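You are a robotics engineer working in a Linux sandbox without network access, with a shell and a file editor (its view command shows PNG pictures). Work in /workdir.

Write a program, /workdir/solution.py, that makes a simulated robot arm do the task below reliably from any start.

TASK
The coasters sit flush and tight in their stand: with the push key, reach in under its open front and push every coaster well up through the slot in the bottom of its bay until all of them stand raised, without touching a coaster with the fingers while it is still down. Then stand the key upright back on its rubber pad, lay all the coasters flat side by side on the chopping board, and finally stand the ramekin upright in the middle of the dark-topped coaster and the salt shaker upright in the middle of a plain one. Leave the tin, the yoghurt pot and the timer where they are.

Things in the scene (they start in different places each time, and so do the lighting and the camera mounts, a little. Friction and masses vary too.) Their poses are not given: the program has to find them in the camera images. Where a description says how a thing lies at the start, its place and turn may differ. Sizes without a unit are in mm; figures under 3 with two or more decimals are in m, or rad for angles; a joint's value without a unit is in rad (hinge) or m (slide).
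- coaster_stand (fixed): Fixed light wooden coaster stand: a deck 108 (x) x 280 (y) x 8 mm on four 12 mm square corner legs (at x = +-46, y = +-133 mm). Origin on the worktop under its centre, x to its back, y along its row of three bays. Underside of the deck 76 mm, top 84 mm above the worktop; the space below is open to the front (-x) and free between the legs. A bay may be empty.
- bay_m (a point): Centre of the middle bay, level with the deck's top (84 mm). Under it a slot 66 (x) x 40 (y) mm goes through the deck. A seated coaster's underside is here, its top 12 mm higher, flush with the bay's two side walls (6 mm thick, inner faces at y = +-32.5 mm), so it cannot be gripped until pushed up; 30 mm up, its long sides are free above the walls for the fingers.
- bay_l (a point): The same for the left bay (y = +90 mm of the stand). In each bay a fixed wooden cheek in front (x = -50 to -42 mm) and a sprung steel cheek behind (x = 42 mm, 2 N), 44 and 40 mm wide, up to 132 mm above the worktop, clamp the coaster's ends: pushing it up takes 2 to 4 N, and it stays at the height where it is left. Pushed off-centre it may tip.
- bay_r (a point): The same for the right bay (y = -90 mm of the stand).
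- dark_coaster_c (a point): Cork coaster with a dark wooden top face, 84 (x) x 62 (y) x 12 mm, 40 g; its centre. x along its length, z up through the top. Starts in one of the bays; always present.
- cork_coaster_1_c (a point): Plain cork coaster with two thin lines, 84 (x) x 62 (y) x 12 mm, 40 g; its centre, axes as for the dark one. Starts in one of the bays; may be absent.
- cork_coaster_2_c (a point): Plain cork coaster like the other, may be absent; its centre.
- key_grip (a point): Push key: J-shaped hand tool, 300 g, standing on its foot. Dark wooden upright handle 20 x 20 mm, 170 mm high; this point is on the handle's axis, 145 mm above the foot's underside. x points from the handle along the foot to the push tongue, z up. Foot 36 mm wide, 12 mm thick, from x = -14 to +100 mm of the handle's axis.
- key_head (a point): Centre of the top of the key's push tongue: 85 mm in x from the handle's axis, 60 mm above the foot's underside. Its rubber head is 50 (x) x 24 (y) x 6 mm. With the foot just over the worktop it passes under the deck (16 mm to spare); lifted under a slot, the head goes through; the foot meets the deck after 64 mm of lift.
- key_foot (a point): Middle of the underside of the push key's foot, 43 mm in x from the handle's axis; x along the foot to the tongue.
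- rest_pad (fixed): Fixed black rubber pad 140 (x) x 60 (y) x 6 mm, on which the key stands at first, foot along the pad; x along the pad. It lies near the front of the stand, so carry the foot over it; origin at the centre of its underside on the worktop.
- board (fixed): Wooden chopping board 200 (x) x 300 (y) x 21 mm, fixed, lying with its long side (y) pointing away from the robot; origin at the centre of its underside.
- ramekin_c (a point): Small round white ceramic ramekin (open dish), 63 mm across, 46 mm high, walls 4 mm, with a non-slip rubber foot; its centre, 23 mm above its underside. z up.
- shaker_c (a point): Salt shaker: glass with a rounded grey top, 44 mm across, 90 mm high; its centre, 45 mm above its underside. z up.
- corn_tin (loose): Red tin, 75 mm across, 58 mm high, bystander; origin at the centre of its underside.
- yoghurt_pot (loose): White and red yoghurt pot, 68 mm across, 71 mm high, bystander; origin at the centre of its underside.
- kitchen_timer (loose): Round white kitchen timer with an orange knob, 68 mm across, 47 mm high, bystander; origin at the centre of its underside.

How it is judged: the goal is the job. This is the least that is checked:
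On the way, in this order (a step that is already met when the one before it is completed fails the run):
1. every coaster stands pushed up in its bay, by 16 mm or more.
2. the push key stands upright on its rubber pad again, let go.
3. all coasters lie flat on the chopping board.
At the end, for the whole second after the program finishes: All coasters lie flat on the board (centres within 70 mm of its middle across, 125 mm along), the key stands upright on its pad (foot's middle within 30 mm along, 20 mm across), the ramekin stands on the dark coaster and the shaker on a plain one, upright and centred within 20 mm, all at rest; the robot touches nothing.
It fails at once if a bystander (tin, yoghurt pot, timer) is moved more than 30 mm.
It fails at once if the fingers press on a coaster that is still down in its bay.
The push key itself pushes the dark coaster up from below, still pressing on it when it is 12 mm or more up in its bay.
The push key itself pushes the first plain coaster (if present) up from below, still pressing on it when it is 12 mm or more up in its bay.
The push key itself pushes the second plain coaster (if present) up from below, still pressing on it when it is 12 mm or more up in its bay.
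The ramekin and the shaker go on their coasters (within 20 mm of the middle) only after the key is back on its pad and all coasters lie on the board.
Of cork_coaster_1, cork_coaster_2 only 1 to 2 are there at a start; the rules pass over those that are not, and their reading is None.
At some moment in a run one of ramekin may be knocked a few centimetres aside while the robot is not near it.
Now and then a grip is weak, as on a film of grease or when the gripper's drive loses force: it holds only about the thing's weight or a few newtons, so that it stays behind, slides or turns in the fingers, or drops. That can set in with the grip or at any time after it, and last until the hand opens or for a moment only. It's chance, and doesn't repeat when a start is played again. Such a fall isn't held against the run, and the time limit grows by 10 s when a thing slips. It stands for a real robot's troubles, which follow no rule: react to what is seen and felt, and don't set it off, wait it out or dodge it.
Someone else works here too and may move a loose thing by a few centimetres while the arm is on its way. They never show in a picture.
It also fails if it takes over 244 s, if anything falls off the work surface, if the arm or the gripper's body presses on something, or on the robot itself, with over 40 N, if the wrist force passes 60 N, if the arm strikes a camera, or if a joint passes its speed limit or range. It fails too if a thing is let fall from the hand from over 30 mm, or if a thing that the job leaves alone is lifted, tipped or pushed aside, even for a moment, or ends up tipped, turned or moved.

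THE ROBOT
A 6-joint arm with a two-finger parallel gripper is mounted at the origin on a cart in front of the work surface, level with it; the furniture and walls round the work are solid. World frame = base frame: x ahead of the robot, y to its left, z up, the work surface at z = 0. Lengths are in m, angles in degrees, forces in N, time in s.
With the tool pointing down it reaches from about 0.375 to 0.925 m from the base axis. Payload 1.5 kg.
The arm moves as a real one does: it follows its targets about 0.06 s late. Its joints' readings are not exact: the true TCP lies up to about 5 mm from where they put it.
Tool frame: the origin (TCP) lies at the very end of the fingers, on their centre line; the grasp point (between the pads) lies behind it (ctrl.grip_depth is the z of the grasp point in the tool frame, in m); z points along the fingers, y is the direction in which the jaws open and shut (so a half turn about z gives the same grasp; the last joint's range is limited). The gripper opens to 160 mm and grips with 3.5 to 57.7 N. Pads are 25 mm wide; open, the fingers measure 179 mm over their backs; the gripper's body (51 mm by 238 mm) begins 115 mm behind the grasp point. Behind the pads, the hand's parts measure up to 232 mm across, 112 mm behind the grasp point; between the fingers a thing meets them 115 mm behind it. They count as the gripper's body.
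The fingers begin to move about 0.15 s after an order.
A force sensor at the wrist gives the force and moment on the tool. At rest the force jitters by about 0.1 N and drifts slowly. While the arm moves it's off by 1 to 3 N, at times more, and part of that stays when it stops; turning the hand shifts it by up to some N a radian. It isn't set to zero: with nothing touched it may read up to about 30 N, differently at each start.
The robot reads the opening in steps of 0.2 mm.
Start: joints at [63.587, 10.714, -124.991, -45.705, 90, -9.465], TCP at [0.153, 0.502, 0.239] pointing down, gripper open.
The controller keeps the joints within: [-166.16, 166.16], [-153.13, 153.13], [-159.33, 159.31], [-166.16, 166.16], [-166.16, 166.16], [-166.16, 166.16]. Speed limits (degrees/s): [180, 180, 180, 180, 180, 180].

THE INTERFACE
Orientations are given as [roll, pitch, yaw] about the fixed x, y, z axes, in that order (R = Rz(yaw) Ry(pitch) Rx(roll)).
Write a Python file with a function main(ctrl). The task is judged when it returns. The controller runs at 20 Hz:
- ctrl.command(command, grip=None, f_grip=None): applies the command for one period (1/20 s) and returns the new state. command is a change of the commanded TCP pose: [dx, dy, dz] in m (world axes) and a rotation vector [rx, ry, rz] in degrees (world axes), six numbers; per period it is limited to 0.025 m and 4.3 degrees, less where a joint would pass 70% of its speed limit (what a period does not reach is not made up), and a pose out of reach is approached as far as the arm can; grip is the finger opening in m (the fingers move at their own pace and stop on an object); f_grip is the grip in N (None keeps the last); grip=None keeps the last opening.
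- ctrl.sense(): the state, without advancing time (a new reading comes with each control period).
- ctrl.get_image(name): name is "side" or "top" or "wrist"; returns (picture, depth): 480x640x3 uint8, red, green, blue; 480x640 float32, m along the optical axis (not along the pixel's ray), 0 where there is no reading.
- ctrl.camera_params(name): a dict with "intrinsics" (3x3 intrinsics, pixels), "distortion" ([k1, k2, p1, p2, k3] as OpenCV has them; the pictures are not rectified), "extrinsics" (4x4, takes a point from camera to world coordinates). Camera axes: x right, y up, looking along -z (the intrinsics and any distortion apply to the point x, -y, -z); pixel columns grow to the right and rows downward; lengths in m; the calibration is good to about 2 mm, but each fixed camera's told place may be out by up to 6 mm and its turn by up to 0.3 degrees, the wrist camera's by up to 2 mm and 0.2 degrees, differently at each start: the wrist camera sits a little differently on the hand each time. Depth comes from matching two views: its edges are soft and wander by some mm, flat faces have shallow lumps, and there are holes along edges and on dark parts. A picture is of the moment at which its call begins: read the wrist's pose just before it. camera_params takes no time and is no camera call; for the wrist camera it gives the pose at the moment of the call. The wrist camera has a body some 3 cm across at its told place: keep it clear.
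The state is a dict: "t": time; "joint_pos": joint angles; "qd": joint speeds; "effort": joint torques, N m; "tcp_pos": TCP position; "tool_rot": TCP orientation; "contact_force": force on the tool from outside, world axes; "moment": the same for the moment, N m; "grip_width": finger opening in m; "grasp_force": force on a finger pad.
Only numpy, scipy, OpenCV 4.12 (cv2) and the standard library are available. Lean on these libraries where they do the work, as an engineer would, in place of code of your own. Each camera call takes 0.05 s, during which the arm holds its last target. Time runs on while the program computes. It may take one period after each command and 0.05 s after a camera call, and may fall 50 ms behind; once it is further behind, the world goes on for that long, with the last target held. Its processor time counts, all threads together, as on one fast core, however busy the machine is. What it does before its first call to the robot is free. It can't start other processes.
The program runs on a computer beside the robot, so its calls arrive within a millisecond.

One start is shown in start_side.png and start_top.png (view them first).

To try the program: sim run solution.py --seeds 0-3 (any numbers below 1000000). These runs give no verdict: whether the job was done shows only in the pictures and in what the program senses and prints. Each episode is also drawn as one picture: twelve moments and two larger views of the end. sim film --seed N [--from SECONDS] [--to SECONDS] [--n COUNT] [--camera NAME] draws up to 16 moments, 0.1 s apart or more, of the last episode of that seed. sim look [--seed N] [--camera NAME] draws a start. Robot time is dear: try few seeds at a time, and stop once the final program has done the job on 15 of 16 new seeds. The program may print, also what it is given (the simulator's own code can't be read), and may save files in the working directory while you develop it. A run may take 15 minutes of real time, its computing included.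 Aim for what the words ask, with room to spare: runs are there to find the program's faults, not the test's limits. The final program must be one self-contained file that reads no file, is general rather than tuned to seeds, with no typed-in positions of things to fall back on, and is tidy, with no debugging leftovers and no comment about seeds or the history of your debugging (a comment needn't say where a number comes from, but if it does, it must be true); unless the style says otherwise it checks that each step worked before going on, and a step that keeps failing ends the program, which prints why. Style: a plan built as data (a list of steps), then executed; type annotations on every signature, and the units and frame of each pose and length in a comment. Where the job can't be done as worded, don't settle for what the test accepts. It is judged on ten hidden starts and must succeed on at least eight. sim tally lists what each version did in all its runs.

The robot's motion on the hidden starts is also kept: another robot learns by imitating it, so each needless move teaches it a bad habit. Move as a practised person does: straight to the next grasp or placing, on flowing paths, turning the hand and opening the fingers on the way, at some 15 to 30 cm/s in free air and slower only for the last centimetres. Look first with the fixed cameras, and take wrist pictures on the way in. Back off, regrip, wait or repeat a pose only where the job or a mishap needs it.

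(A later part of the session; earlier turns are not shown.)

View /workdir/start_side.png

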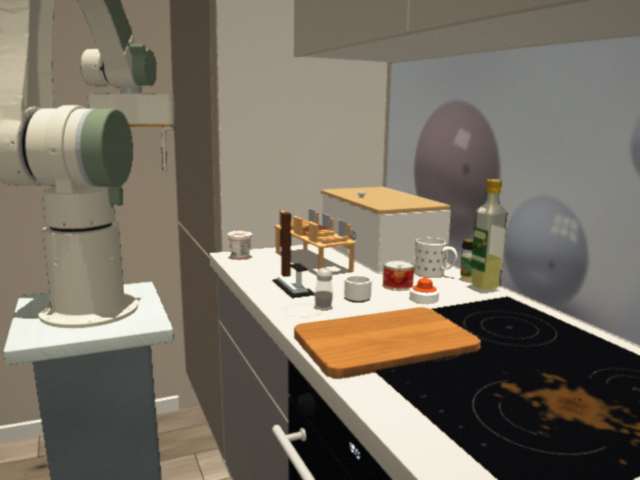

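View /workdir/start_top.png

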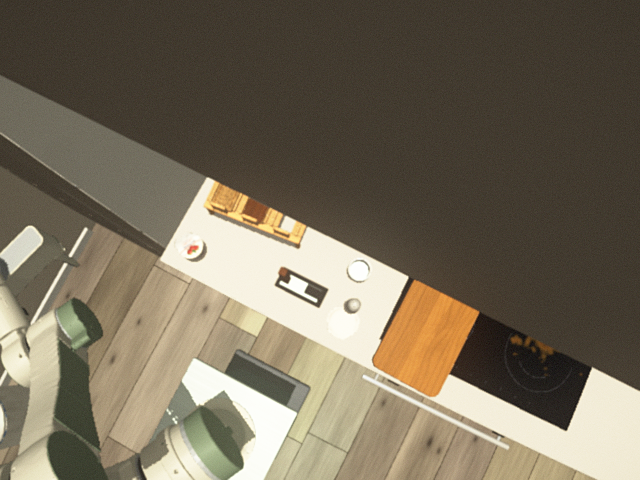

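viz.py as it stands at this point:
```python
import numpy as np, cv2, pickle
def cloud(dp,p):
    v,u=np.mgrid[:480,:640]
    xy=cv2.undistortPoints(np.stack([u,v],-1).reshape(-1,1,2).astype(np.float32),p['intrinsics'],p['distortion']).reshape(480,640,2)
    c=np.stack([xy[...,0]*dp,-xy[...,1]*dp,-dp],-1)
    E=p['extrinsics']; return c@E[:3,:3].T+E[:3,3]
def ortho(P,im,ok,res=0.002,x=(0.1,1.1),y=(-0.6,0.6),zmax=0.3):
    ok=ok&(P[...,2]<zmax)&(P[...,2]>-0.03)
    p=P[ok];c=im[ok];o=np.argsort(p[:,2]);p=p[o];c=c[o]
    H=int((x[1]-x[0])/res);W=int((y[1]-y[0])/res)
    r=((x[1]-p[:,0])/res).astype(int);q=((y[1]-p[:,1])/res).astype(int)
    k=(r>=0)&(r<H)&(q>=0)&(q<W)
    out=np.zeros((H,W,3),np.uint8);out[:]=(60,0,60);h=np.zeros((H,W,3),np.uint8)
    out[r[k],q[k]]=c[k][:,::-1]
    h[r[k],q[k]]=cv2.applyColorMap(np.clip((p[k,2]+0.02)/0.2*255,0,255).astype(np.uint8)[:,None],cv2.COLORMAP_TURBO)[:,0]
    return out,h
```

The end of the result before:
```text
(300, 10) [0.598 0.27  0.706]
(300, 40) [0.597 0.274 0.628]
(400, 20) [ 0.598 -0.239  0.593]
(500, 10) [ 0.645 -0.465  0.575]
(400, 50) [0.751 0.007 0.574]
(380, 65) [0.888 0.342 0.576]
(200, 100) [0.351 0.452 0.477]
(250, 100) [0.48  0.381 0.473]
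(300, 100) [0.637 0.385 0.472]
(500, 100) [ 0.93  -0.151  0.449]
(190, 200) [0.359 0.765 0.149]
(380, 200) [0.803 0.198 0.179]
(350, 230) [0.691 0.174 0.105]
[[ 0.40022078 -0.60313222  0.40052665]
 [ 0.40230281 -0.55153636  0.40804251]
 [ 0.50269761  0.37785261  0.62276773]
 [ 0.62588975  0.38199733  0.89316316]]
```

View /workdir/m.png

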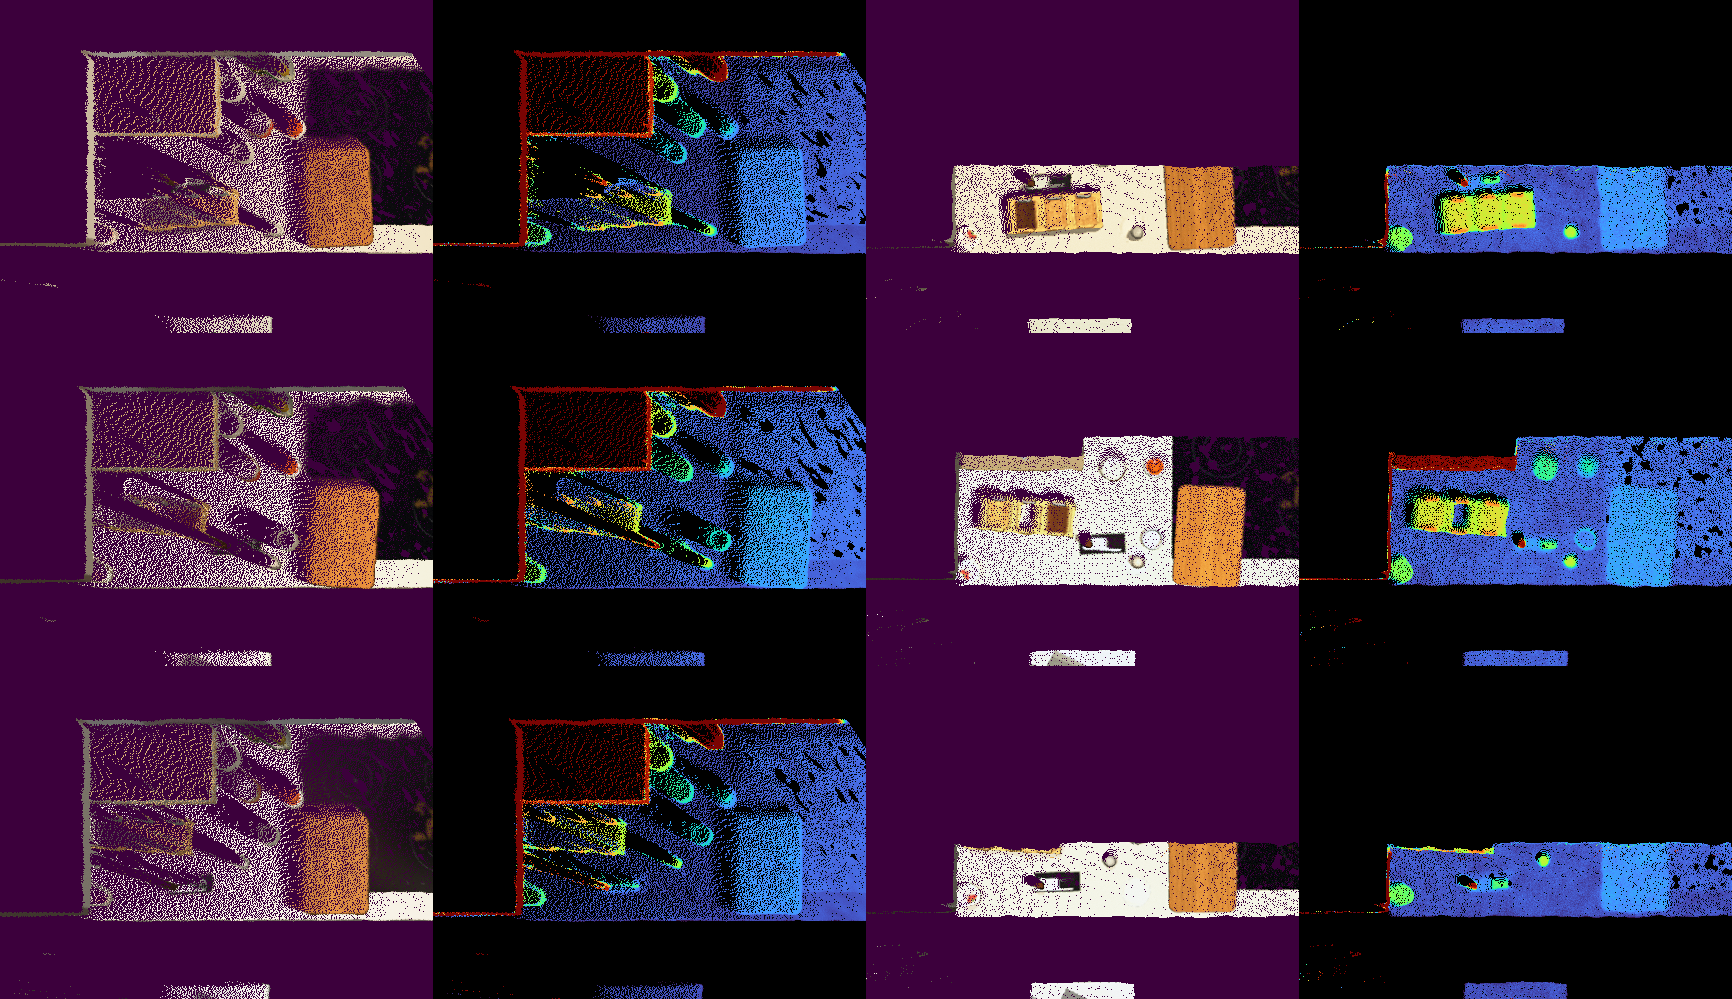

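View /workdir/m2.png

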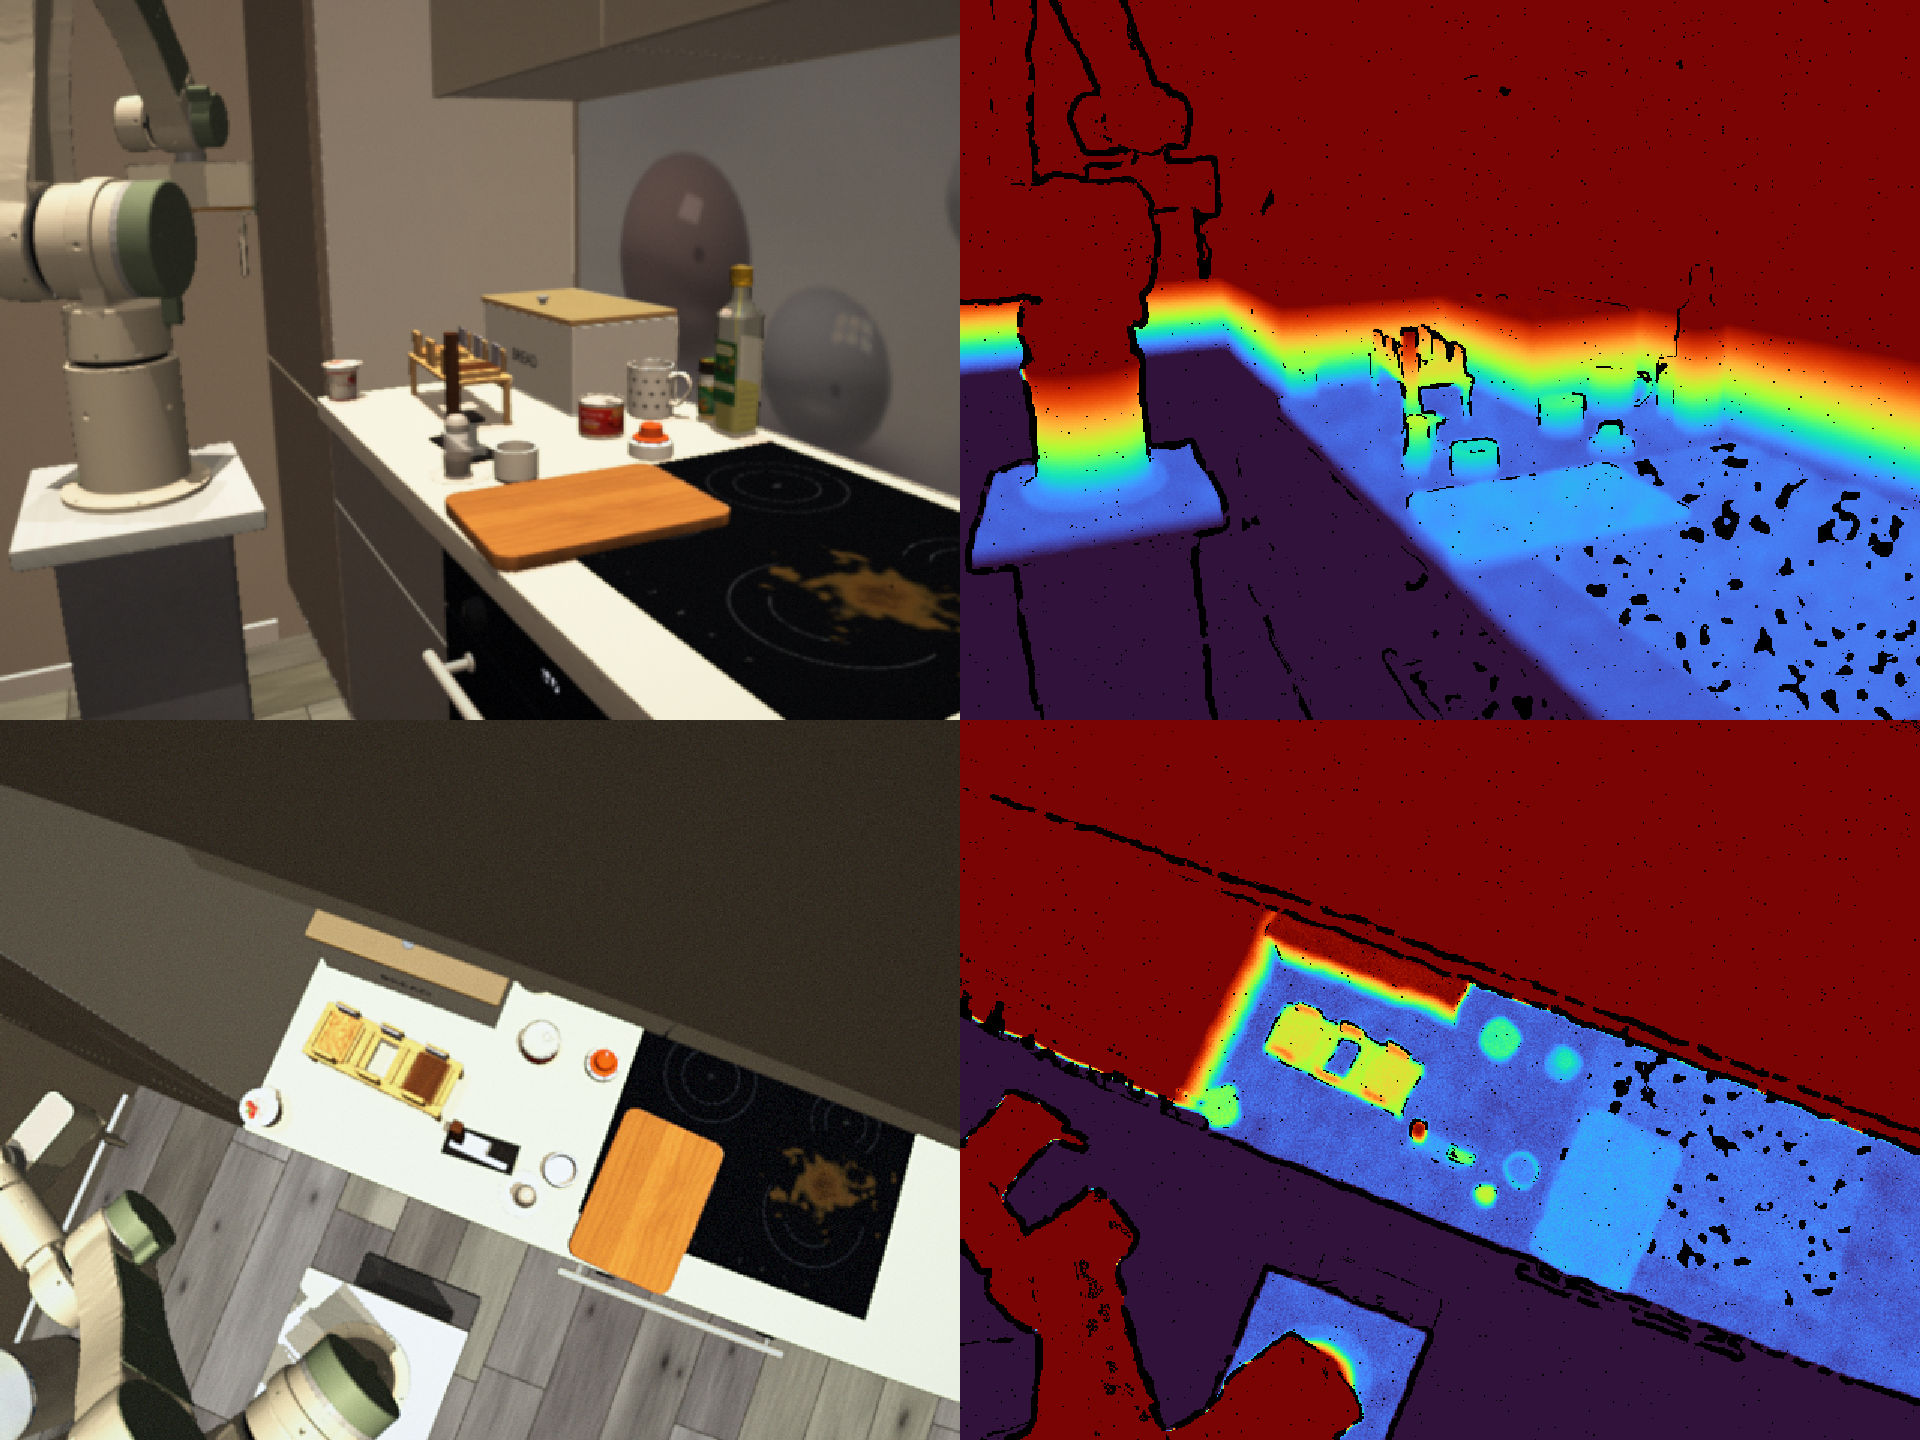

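```bash
cd /workdir; cat > probe2.py <<'E'
import numpy as np, pickle, time
from scipy.spatial.transform import Rotation as Ro
def main(ctrl):
    log=[];pics=[]
    s=ctrl.sense()
    cur=[s['tcp_pos'].copy(),Ro.from_euler('xyz',s['tool_rot'],degrees=True)]
    def go(p,yaw,roll=0,pitch=0,v=0.2,grip=None,hold=8):
        p=np.array(p,float);R=Ro.from_euler('xyz',[roll,pitch,0],degrees=True)*Ro.from_euler('xyz',[180,0,yaw],degrees=True)
        p0,R0=cur;rv=(R*R0.inv()).as_rotvec()
        n=int(max(np.linalg.norm(p-p0)/v,np.linalg.norm(rv)/0.7)*1.5*20)+4
        for i in range(1,n+hold+1):
            t=min(i/n,1);u=t*t*(3-2*t)
            pn=p0+(p-p0)*u;Rn=Ro.from_rotvec(rv*u)*R0
            s=ctrl.command(np.r_[pn-cur[0],(Rn*cur[1].inv()).as_rotvec(degrees=True)],grip)
            cur[0],cur[1]=pn,Rn;log.append((pn,Rn.as_matrix(),s))
        print(p,yaw,(s['tcp_pos']-p).round(4),s['tool_rot'].round(2),s['joint_pos'].round(1),s['contact_force'].round(1))
    def snap(names=('wrist','side','top')):
        d={'state':ctrl.sense()}
        for n in names:
            p=ctrl.camera_params(n);d[n]=(*ctrl.get_image(n),p)
        pics.append(d)
    go(cur[0],73);snap()
    go([0.2,0.34,0.25],40);snap()
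    go([0.38,0.15,0.25],0);snap()
    go([0.45,0.12,0.24],0,grip=0.08);snap()
    go([0.42,0.0,0.22],-90,grip=0.02);snap()
    go([0.45,-0.15,0.22],0);snap()
    go([0.45,-0.3,0.2],0,roll=15,pitch=-10,grip=0.16);snap()
    go([0.38,-0.0,0.22],0);snap()
    go([0.33,-0.0,0.22],0);snap()
    go([0.30,-0.0,0.22],0);snap()
    pickle.dump((log,pics),open('/workdir/data/move.pkl','wb'))
E
sim run probe2.py --seeds 2; ls pics
```

```text
seed 2: ran (23.2 s)
  peaks (forces smoothed over 0.04 s; joint_speed as a share of its limit): {'wrist_N': 1.47, 'joint_speed': 0.25}
  printed:
    [0.15203301 0.50024616 0.23445534] 73 [0.0009 0.0017 0.0037] [179.91  -0.58  73.  ] [  63.6   10.7 -125.7  -46.9   90.    -9.4] [-0.2 -2.1 -7.8]
    [0.2  0.34 0.25] 40 [0.0011 0.0017 0.0039] [179.89  -0.62  39.96] [  47.1   -9.1 -142.1  -43.6   89.8    7.1] [-0.6 -2.3 -7.6]
    [0.38 0.15 0.25] 0 [0.0009 0.0019 0.0039] [ 1.7989e+02 -6.2000e-01 -1.0000e-02] [   9.7   -6.9 -140.4  -44.1   89.8    9.7] [-0.9 -2.2 -7.8]
    [0.45 0.12 0.24] 0 [0.0012 0.0017 0.0044] [ 1.799e+02 -6.800e-01 -3.000e-02] [   4.5    2.7 -133.8  -47.2   89.8    4.6] [-1.1 -2.8 -7.9]
    [0.42 0.   0.22] -90 [0.001  0.002  0.0041] [179.89  -0.64 -90.  ] [ -11.1   -0.3 -141.7  -51.4   89.4   78.9] [-1.  -1.5 -7.9]
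    [ 0.45 -0.15  0.22] 0 [0.0009 0.002  0.004 ] [179.9   -0.63   0.  ] [ -28.8    6.6 -134.7  -51.8   90.2  -28.8] [-0.9 -2.2 -7.8]
    [ 0.45 -0.3   0.2 ] 0 [0.0011 0.0017 0.0042] [-1.651e+02 -1.063e+01 -1.600e-01] [ -51.7   16.6 -123.8  -45.   107.4  -53.7] [-0.8 -2.3 -7.9]
    [ 0.38 -0.    0.22] 0 [0.001  0.0021 0.0042] [ 1.7989e+02 -6.7000e-01  2.0000e-02] [ -12.8   -6.5 -147.8  -51.9   90.   -12.8] [-0.8 -2.4 -7.8]
    [ 0.33 -0.    0.22] 0 [0.0008 0.0019 0.0036] [ 1.799e+02 -5.600e-01 -2.000e-02] [ -14.8  -15.7 -153.6  -48.4   90.   -14.8] [-0.8 -2.4 -7.5]
    [ 0.3  -0.    0.22] 0 [0.0008 0.002  0.0036] [179.92  -0.56   0.  ] [ -16.4  -22.8 -156.4  -44.2   90.1  -16.4] [-1.  -2.4 -7.5]
seed 2 drawn, picture: /workdir/pics/film_17_2.png
1 run
film_17_2.png
look_1.png
look_2.png
look_3.png
look_4.png
look_5.png
```

```bash
cd /workdir; python3 -c "
from viz import *
log,pics=pickle.load(open('data/move.pkl','rb'))
cv2.imwrite('m.png',np.vstack([np.hstack([pics[i][ 'wrist'][0][...,::-1] for i in r]) for r in [(1,2,3),(4,5,6)]]))
cv2.imwrite('m2.png',np.vstack([np.hstack([pics[i][ 'side'][0][...,::-1] for i in r]) for r in [(2,3,4),(5,6,9)]]))
for p,R,s in log[:16]: print(s['t'],(s['tcp_pos']-p).round(4),s['tool_rot'].round(2))
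for p,R,s in log[50:100:2]: print(round(s['t'],2),p.round(4),(s['tcp_pos']-p-[.001,.0018,.004]).round(4),s['contact_force'].round(2))
"
```

View /workdir/m.png

View /workdir/m2.png

```text
0.05 [ 0. -0. -0.] [-179.89    0.64   73.05]
0.1 [0.0002 0.0004 0.0003] [-179.91    0.51   73.05]
0.15 [0.0007 0.0013 0.0014] [-1.7998e+02  1.3000e-01  7.3040e+01]
0.2 [0.0008 0.0017 0.0022] [179.97  -0.21  73.03]
0.25 [0.0006 0.0012 0.0022] [179.95  -0.33  73.01]
0.3 [0.0004 0.0008 0.0021] [179.95  -0.33  73.01]
0.35 [0.0006 0.0012 0.0027] [179.94  -0.41  73.01]
0.4 [0.0008 0.0015 0.0032] [179.92  -0.5   73.  ]
0.45 [0.0007 0.0015 0.0033] [179.92  -0.52  73.01]
0.5 [0.0008 0.0015 0.0034] [179.92  -0.53  73.  ]
0.55 [0.0008 0.0016 0.0036] [179.91  -0.56  73.  ]
0.6 [0.0009 0.0017 0.0037] [179.91  -0.58  73.  ]
0.8 [0.0007 0.0023 0.0038] [179.9   -0.61  72.99]
0.85 [0.0003 0.0038 0.0038] [179.91  -0.63  72.89]
0.9 [-0.0001  0.0056  0.0041] [179.9  -0.7  72.6]
0.95 [-0.0003  0.0067  0.0041] [179.89  -0.71  72.08]
2.85 [0.2011 0.3388 0.25  ] [-0.0011  0.0012 -0.0001] [-0.92 -1.82 -7.61]
2.95 [0.2044 0.3354 0.25  ] [-0.0024  0.003  -0.    ] [-0.91 -2.14 -7.48]
3.05 [0.2095 0.3299 0.25  ] [-0.0034  0.0038 -0.0001] [-0.67 -3.1  -7.44]
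3.15 [0.2164 0.3227 0.25  ] [-0.0041  0.0044 -0.    ] [ 0.02 -2.39 -6.97]
3.25 [0.2247 0.314  0.25  ] [-0.0046  0.005   0.0001] [-1.44 -2.35 -7.56]
3.35 [0.2342 0.3039 0.25  ] [-0.0051  0.0056  0.0002] [ 0.34 -3.2  -6.71]
3.45 [0.2448 0.2927 0.25  ] [-0.0056  0.0061  0.0002] [-1.16 -1.12 -7.35]
3.55 [0.2562 0.2807 0.25  ] [-0.006   0.0065  0.0003] [ 0.25 -1.56 -7.63]
3.65 [0.2682 0.268  0.25  ] [-0.0062  0.0067  0.0003] [-0.41 -3.66 -7.7 ]
3.75 [0.2806 0.2549 0.25  ] [-0.0064  0.0069  0.0003] [-1.22 -1.87 -6.73]
3.85 [0.2931 0.2417 0.25  ] [-0.0067  0.0067  0.0003] [-1.52 -2.21 -5.24]
3.95 [0.3056 0.2285 0.25  ] [-0.0076  0.0062 -0.0004] [ 0.41 -1.8  -7.27]
4.05 [0.3178 0.2156 0.25  ] [-0.0075  0.006  -0.0004] [ 1.86 -3.45 -9.09]
4.15 [0.3296 0.2032 0.25  ] [-0.0072  0.0057 -0.0004] [-2.2  -2.03 -7.21]
4.25 [0.3406 0.1916 0.25  ] [-0.0068  0.0052 -0.0005] [-0.07 -2.03 -7.37]
4.35 [0.3507 0.1809 0.25  ] [-0.0063  0.0047 -0.0005] [-1.48 -2.24 -8.43]
4.45 [0.3596 0.1715 0.25  ] [-0.0056  0.004  -0.0006] [-0.63 -1.35 -7.75]
4.55 [0.3672 0.1635 0.25  ] [-0.0045  0.0034 -0.0004] [-0.79 -1.98 -8.05]
4.65 [0.3733 0.1571 0.25  ] [-0.0033  0.0027 -0.0002] [-0.43 -3.23 -6.8 ]
4.75 [0.3775 0.1526 0.25  ] [-0.0022  0.0019 -0.0002] [-0.05 -2.58 -7.53]
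4.85 [0.3797 0.1503 0.25  ] [-0.001   0.0009 -0.0002] [-0.33 -2.07 -8.14]
4.95 [0.38 0.15 0.25] [-0.0001  0.     -0.0001] [-0.71 -2.46 -7.79]
5.05 [0.38 0.15 0.25] [-0.0001  0.0001 -0.0001] [-1.07 -2.32 -7.69]
5.15 [0.38 0.15 0.25] [-0.0001  0.0001 -0.0001] [-1.05 -2.43 -7.75]
5.25 [0.38 0.15 0.25] [-0.0001  0.0001 -0.0001] [-0.89 -2.21 -7.64]
```

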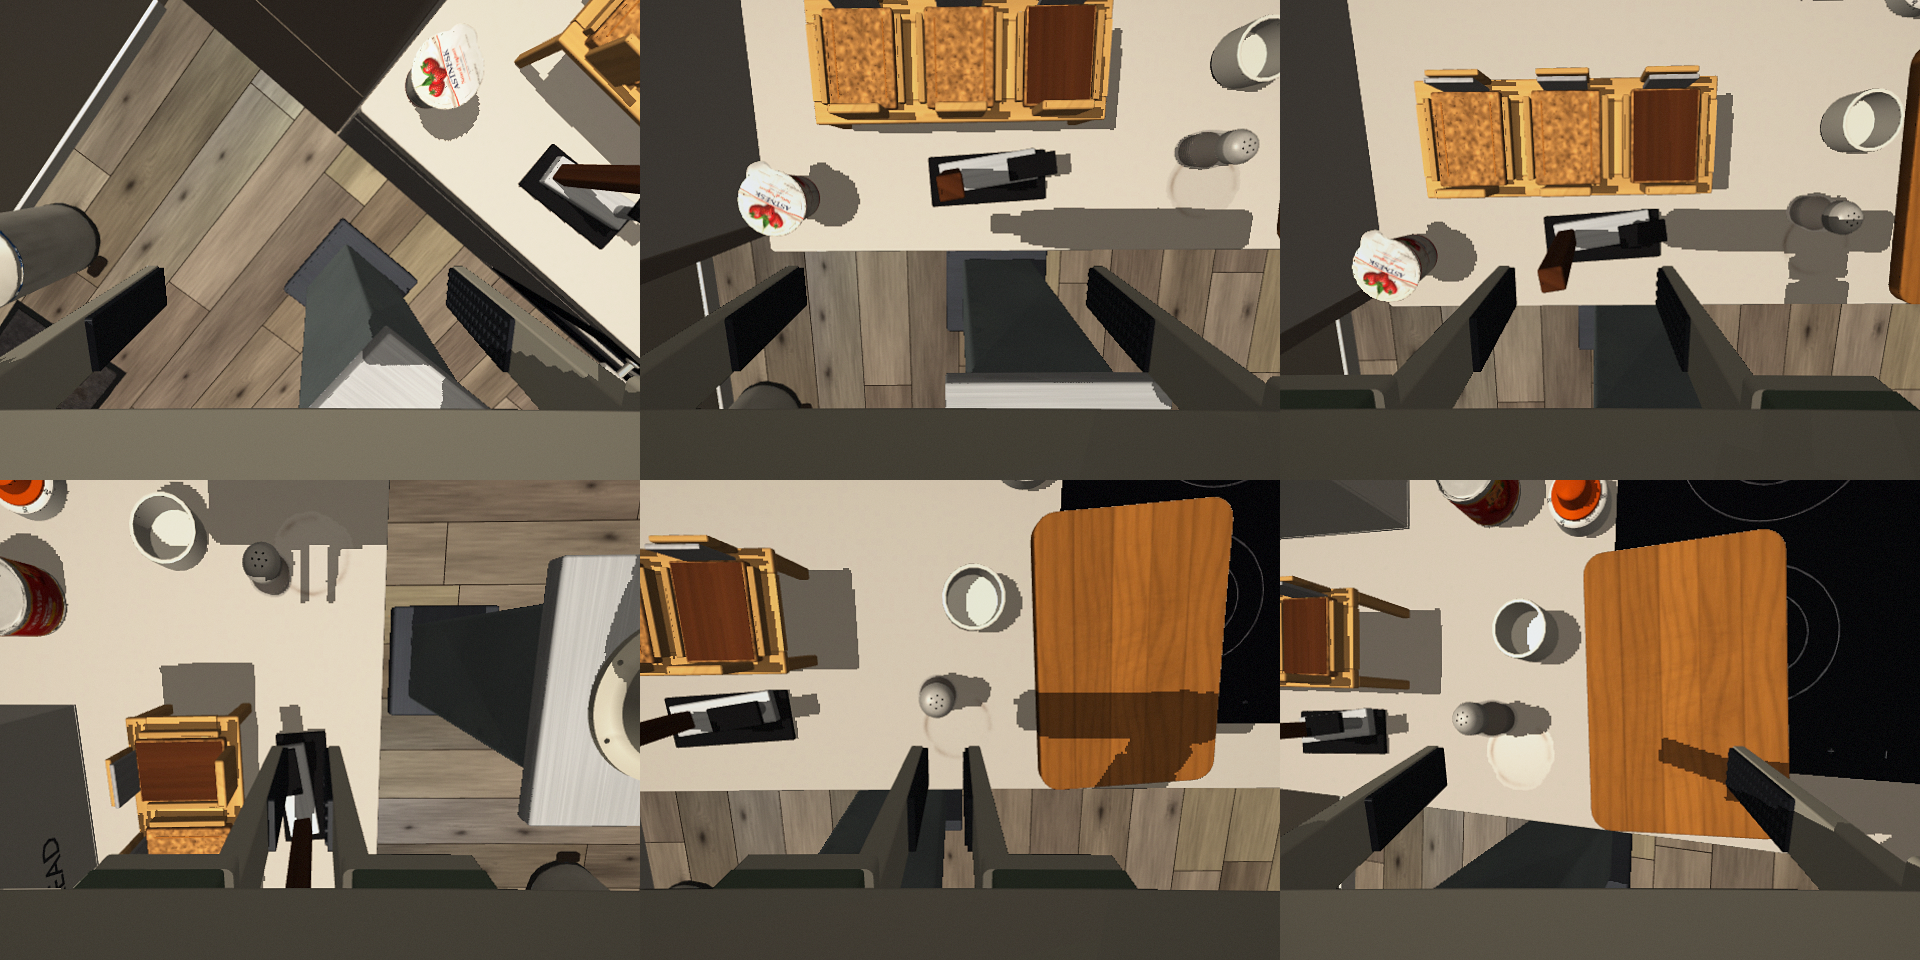

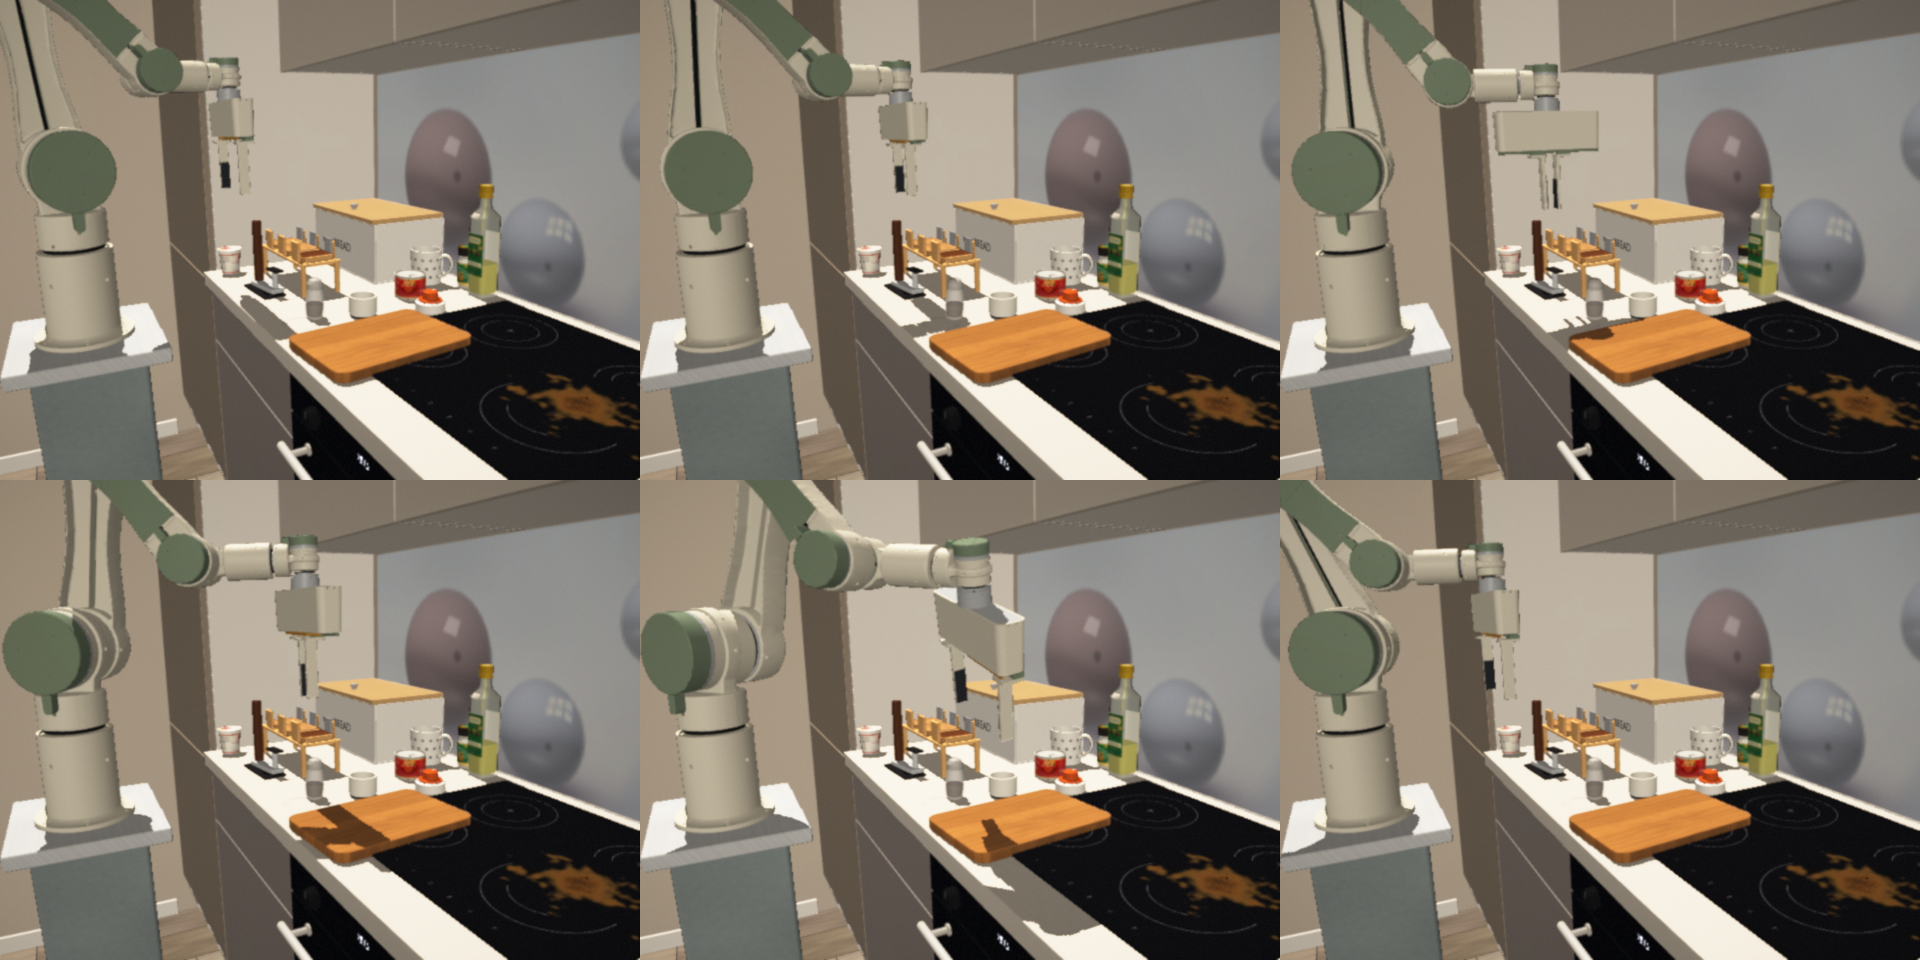

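```bash
cd /workdir; cat > kin.py <<'E'
from viz import *
from scipy.spatial.transform import Rotation as Ro
from scipy.optimize import least_squares
log,pics=pickle.load(open('data/move.pkl','rb'))
Q=np.radians([s['joint_pos'] for _,_,s in log]);T=np.array([s['tcp_pos'] for _,_,s in log]);R=Ro.from_euler('xyz',[s['tool_rot'] for _,_,s in log],degrees=True)
def fk(x,Q):
    h,l2,l3,off,l4,l6=x
    a2=Q[:,1];a3=a2-Q[:,2];a4=a3+Q[:,3]
    r=l2*np.sin(a2)+l3*np.sin(a3)+l4*np.sin(a4);z=h+l2*np.cos(a2)+l3*np.cos(a3)+l4*np.cos(a4)
    c,s=np.cos(Q[:,0]),np.sin(Q[:,0])
    return np.c_[r*c-off*s,r*s+off*c,z]+l6*R.as_matrix()[:,:,2]
r=least_squares(lambda x:(fk(x,Q)-T).ravel(),[.3,.4,.4,.08,.15,.3]);print(r.x,np.abs(r.fun).max())
out=[]
for i in [4,5,7]:
    d=pics[i];s=d['state'];Rt=Ro.from_euler('xyz',s['tool_rot'],degrees=True).as_matrix()
    img=np.zeros((800,1200,3),np.uint8)
    for n in ['side','top']:
        im,dp,p=d[n];P=cloud(dp,p);k=(dp>0)&(P[...,2]>0.2)&(P[...,0]<0.58)&(P[...,1]<0.35)&(P[...,1]>-0.5)
        q=P[k]-s['tcp_pos'];c=im[k][:,::-1]
        for ax,o in [(0,450),(1,900)]:
            u=(q[:,ax]*1000+o).astype(int);v=(750-q[:,2]*1000).astype(int);m=(u>=0)&(u<1200)&(v>=0)&(v<800)&(q[:,0]>(-0.44 if ax==0 else -0.3))
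            img[v[m],u[m]]=c[m]
    for z in range(0,700,50): cv2.line(img,(0,750-z),(1200,750-z),(0,90,0),1);cv2.putText(img,str(z),(0,750-z),0,.4,(0,255,0))
    for o in (450,900):
        for x in range(-200,200,50): cv2.line(img,(o+x,0),(o+x,800),(0,90,0) if x else (0,0,255),1)
    out.append(img[200:])
    E=d['wrist'][2]['extrinsics'];print(Rt.T@(E[:3,3]-s['tcp_pos']),(Rt.T@E[:3,:3]).round(3))
cv2.imwrite('m.png',np.vstack(out))
d=pics[3];im,dp,p=d['wrist'];P=cloud(dp,p)
h=cv2.applyColorMap(np.clip((P[...,2]+0.02)/0.2*255,0,255).astype(np.uint8),cv2.COLORMAP_TURBO);h[dp==0]=0
d=pics[5];im2,dp,p=d['wrist'];P=cloud(dp,p)
h2=cv2.applyColorMap(np.clip((P[...,2]+0.02)/0.2*255,0,255).astype(np.uint8),cv2.COLORMAP_TURBO);h2[dp==0]=0
cv2.imwrite('m2.png',cv2.resize(np.vstack([np.hstack([im[...,::-1],h]),np.hstack([im2[...,::-1],h2])]),None,fx=1.5,fy=1.5,interpolation=cv2.INTER_NEAREST))
E
python3 kin.py
```

View /workdir/m.png

View /workdir/m2.png

```text
[0.33956 0.42047 0.33394 0.08633 0.20647 0.27517] 4.996003610813204e-16
[ 0.07255759  0.00673742 -0.19913241] [[-0.001  0.974  0.226]
 [ 1.     0.     0.   ]
 [ 0.     0.226 -0.974]]
[ 0.07255138  0.00674322 -0.19908765] [[-0.     0.974  0.226]
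 [ 1.     0.     0.   ]
 [ 0.     0.226 -0.974]]
[ 0.0725423   0.00674812 -0.19910078] [[-0.     0.974  0.226]
 [ 1.     0.     0.   ]
 [ 0.     0.226 -0.974]]
```

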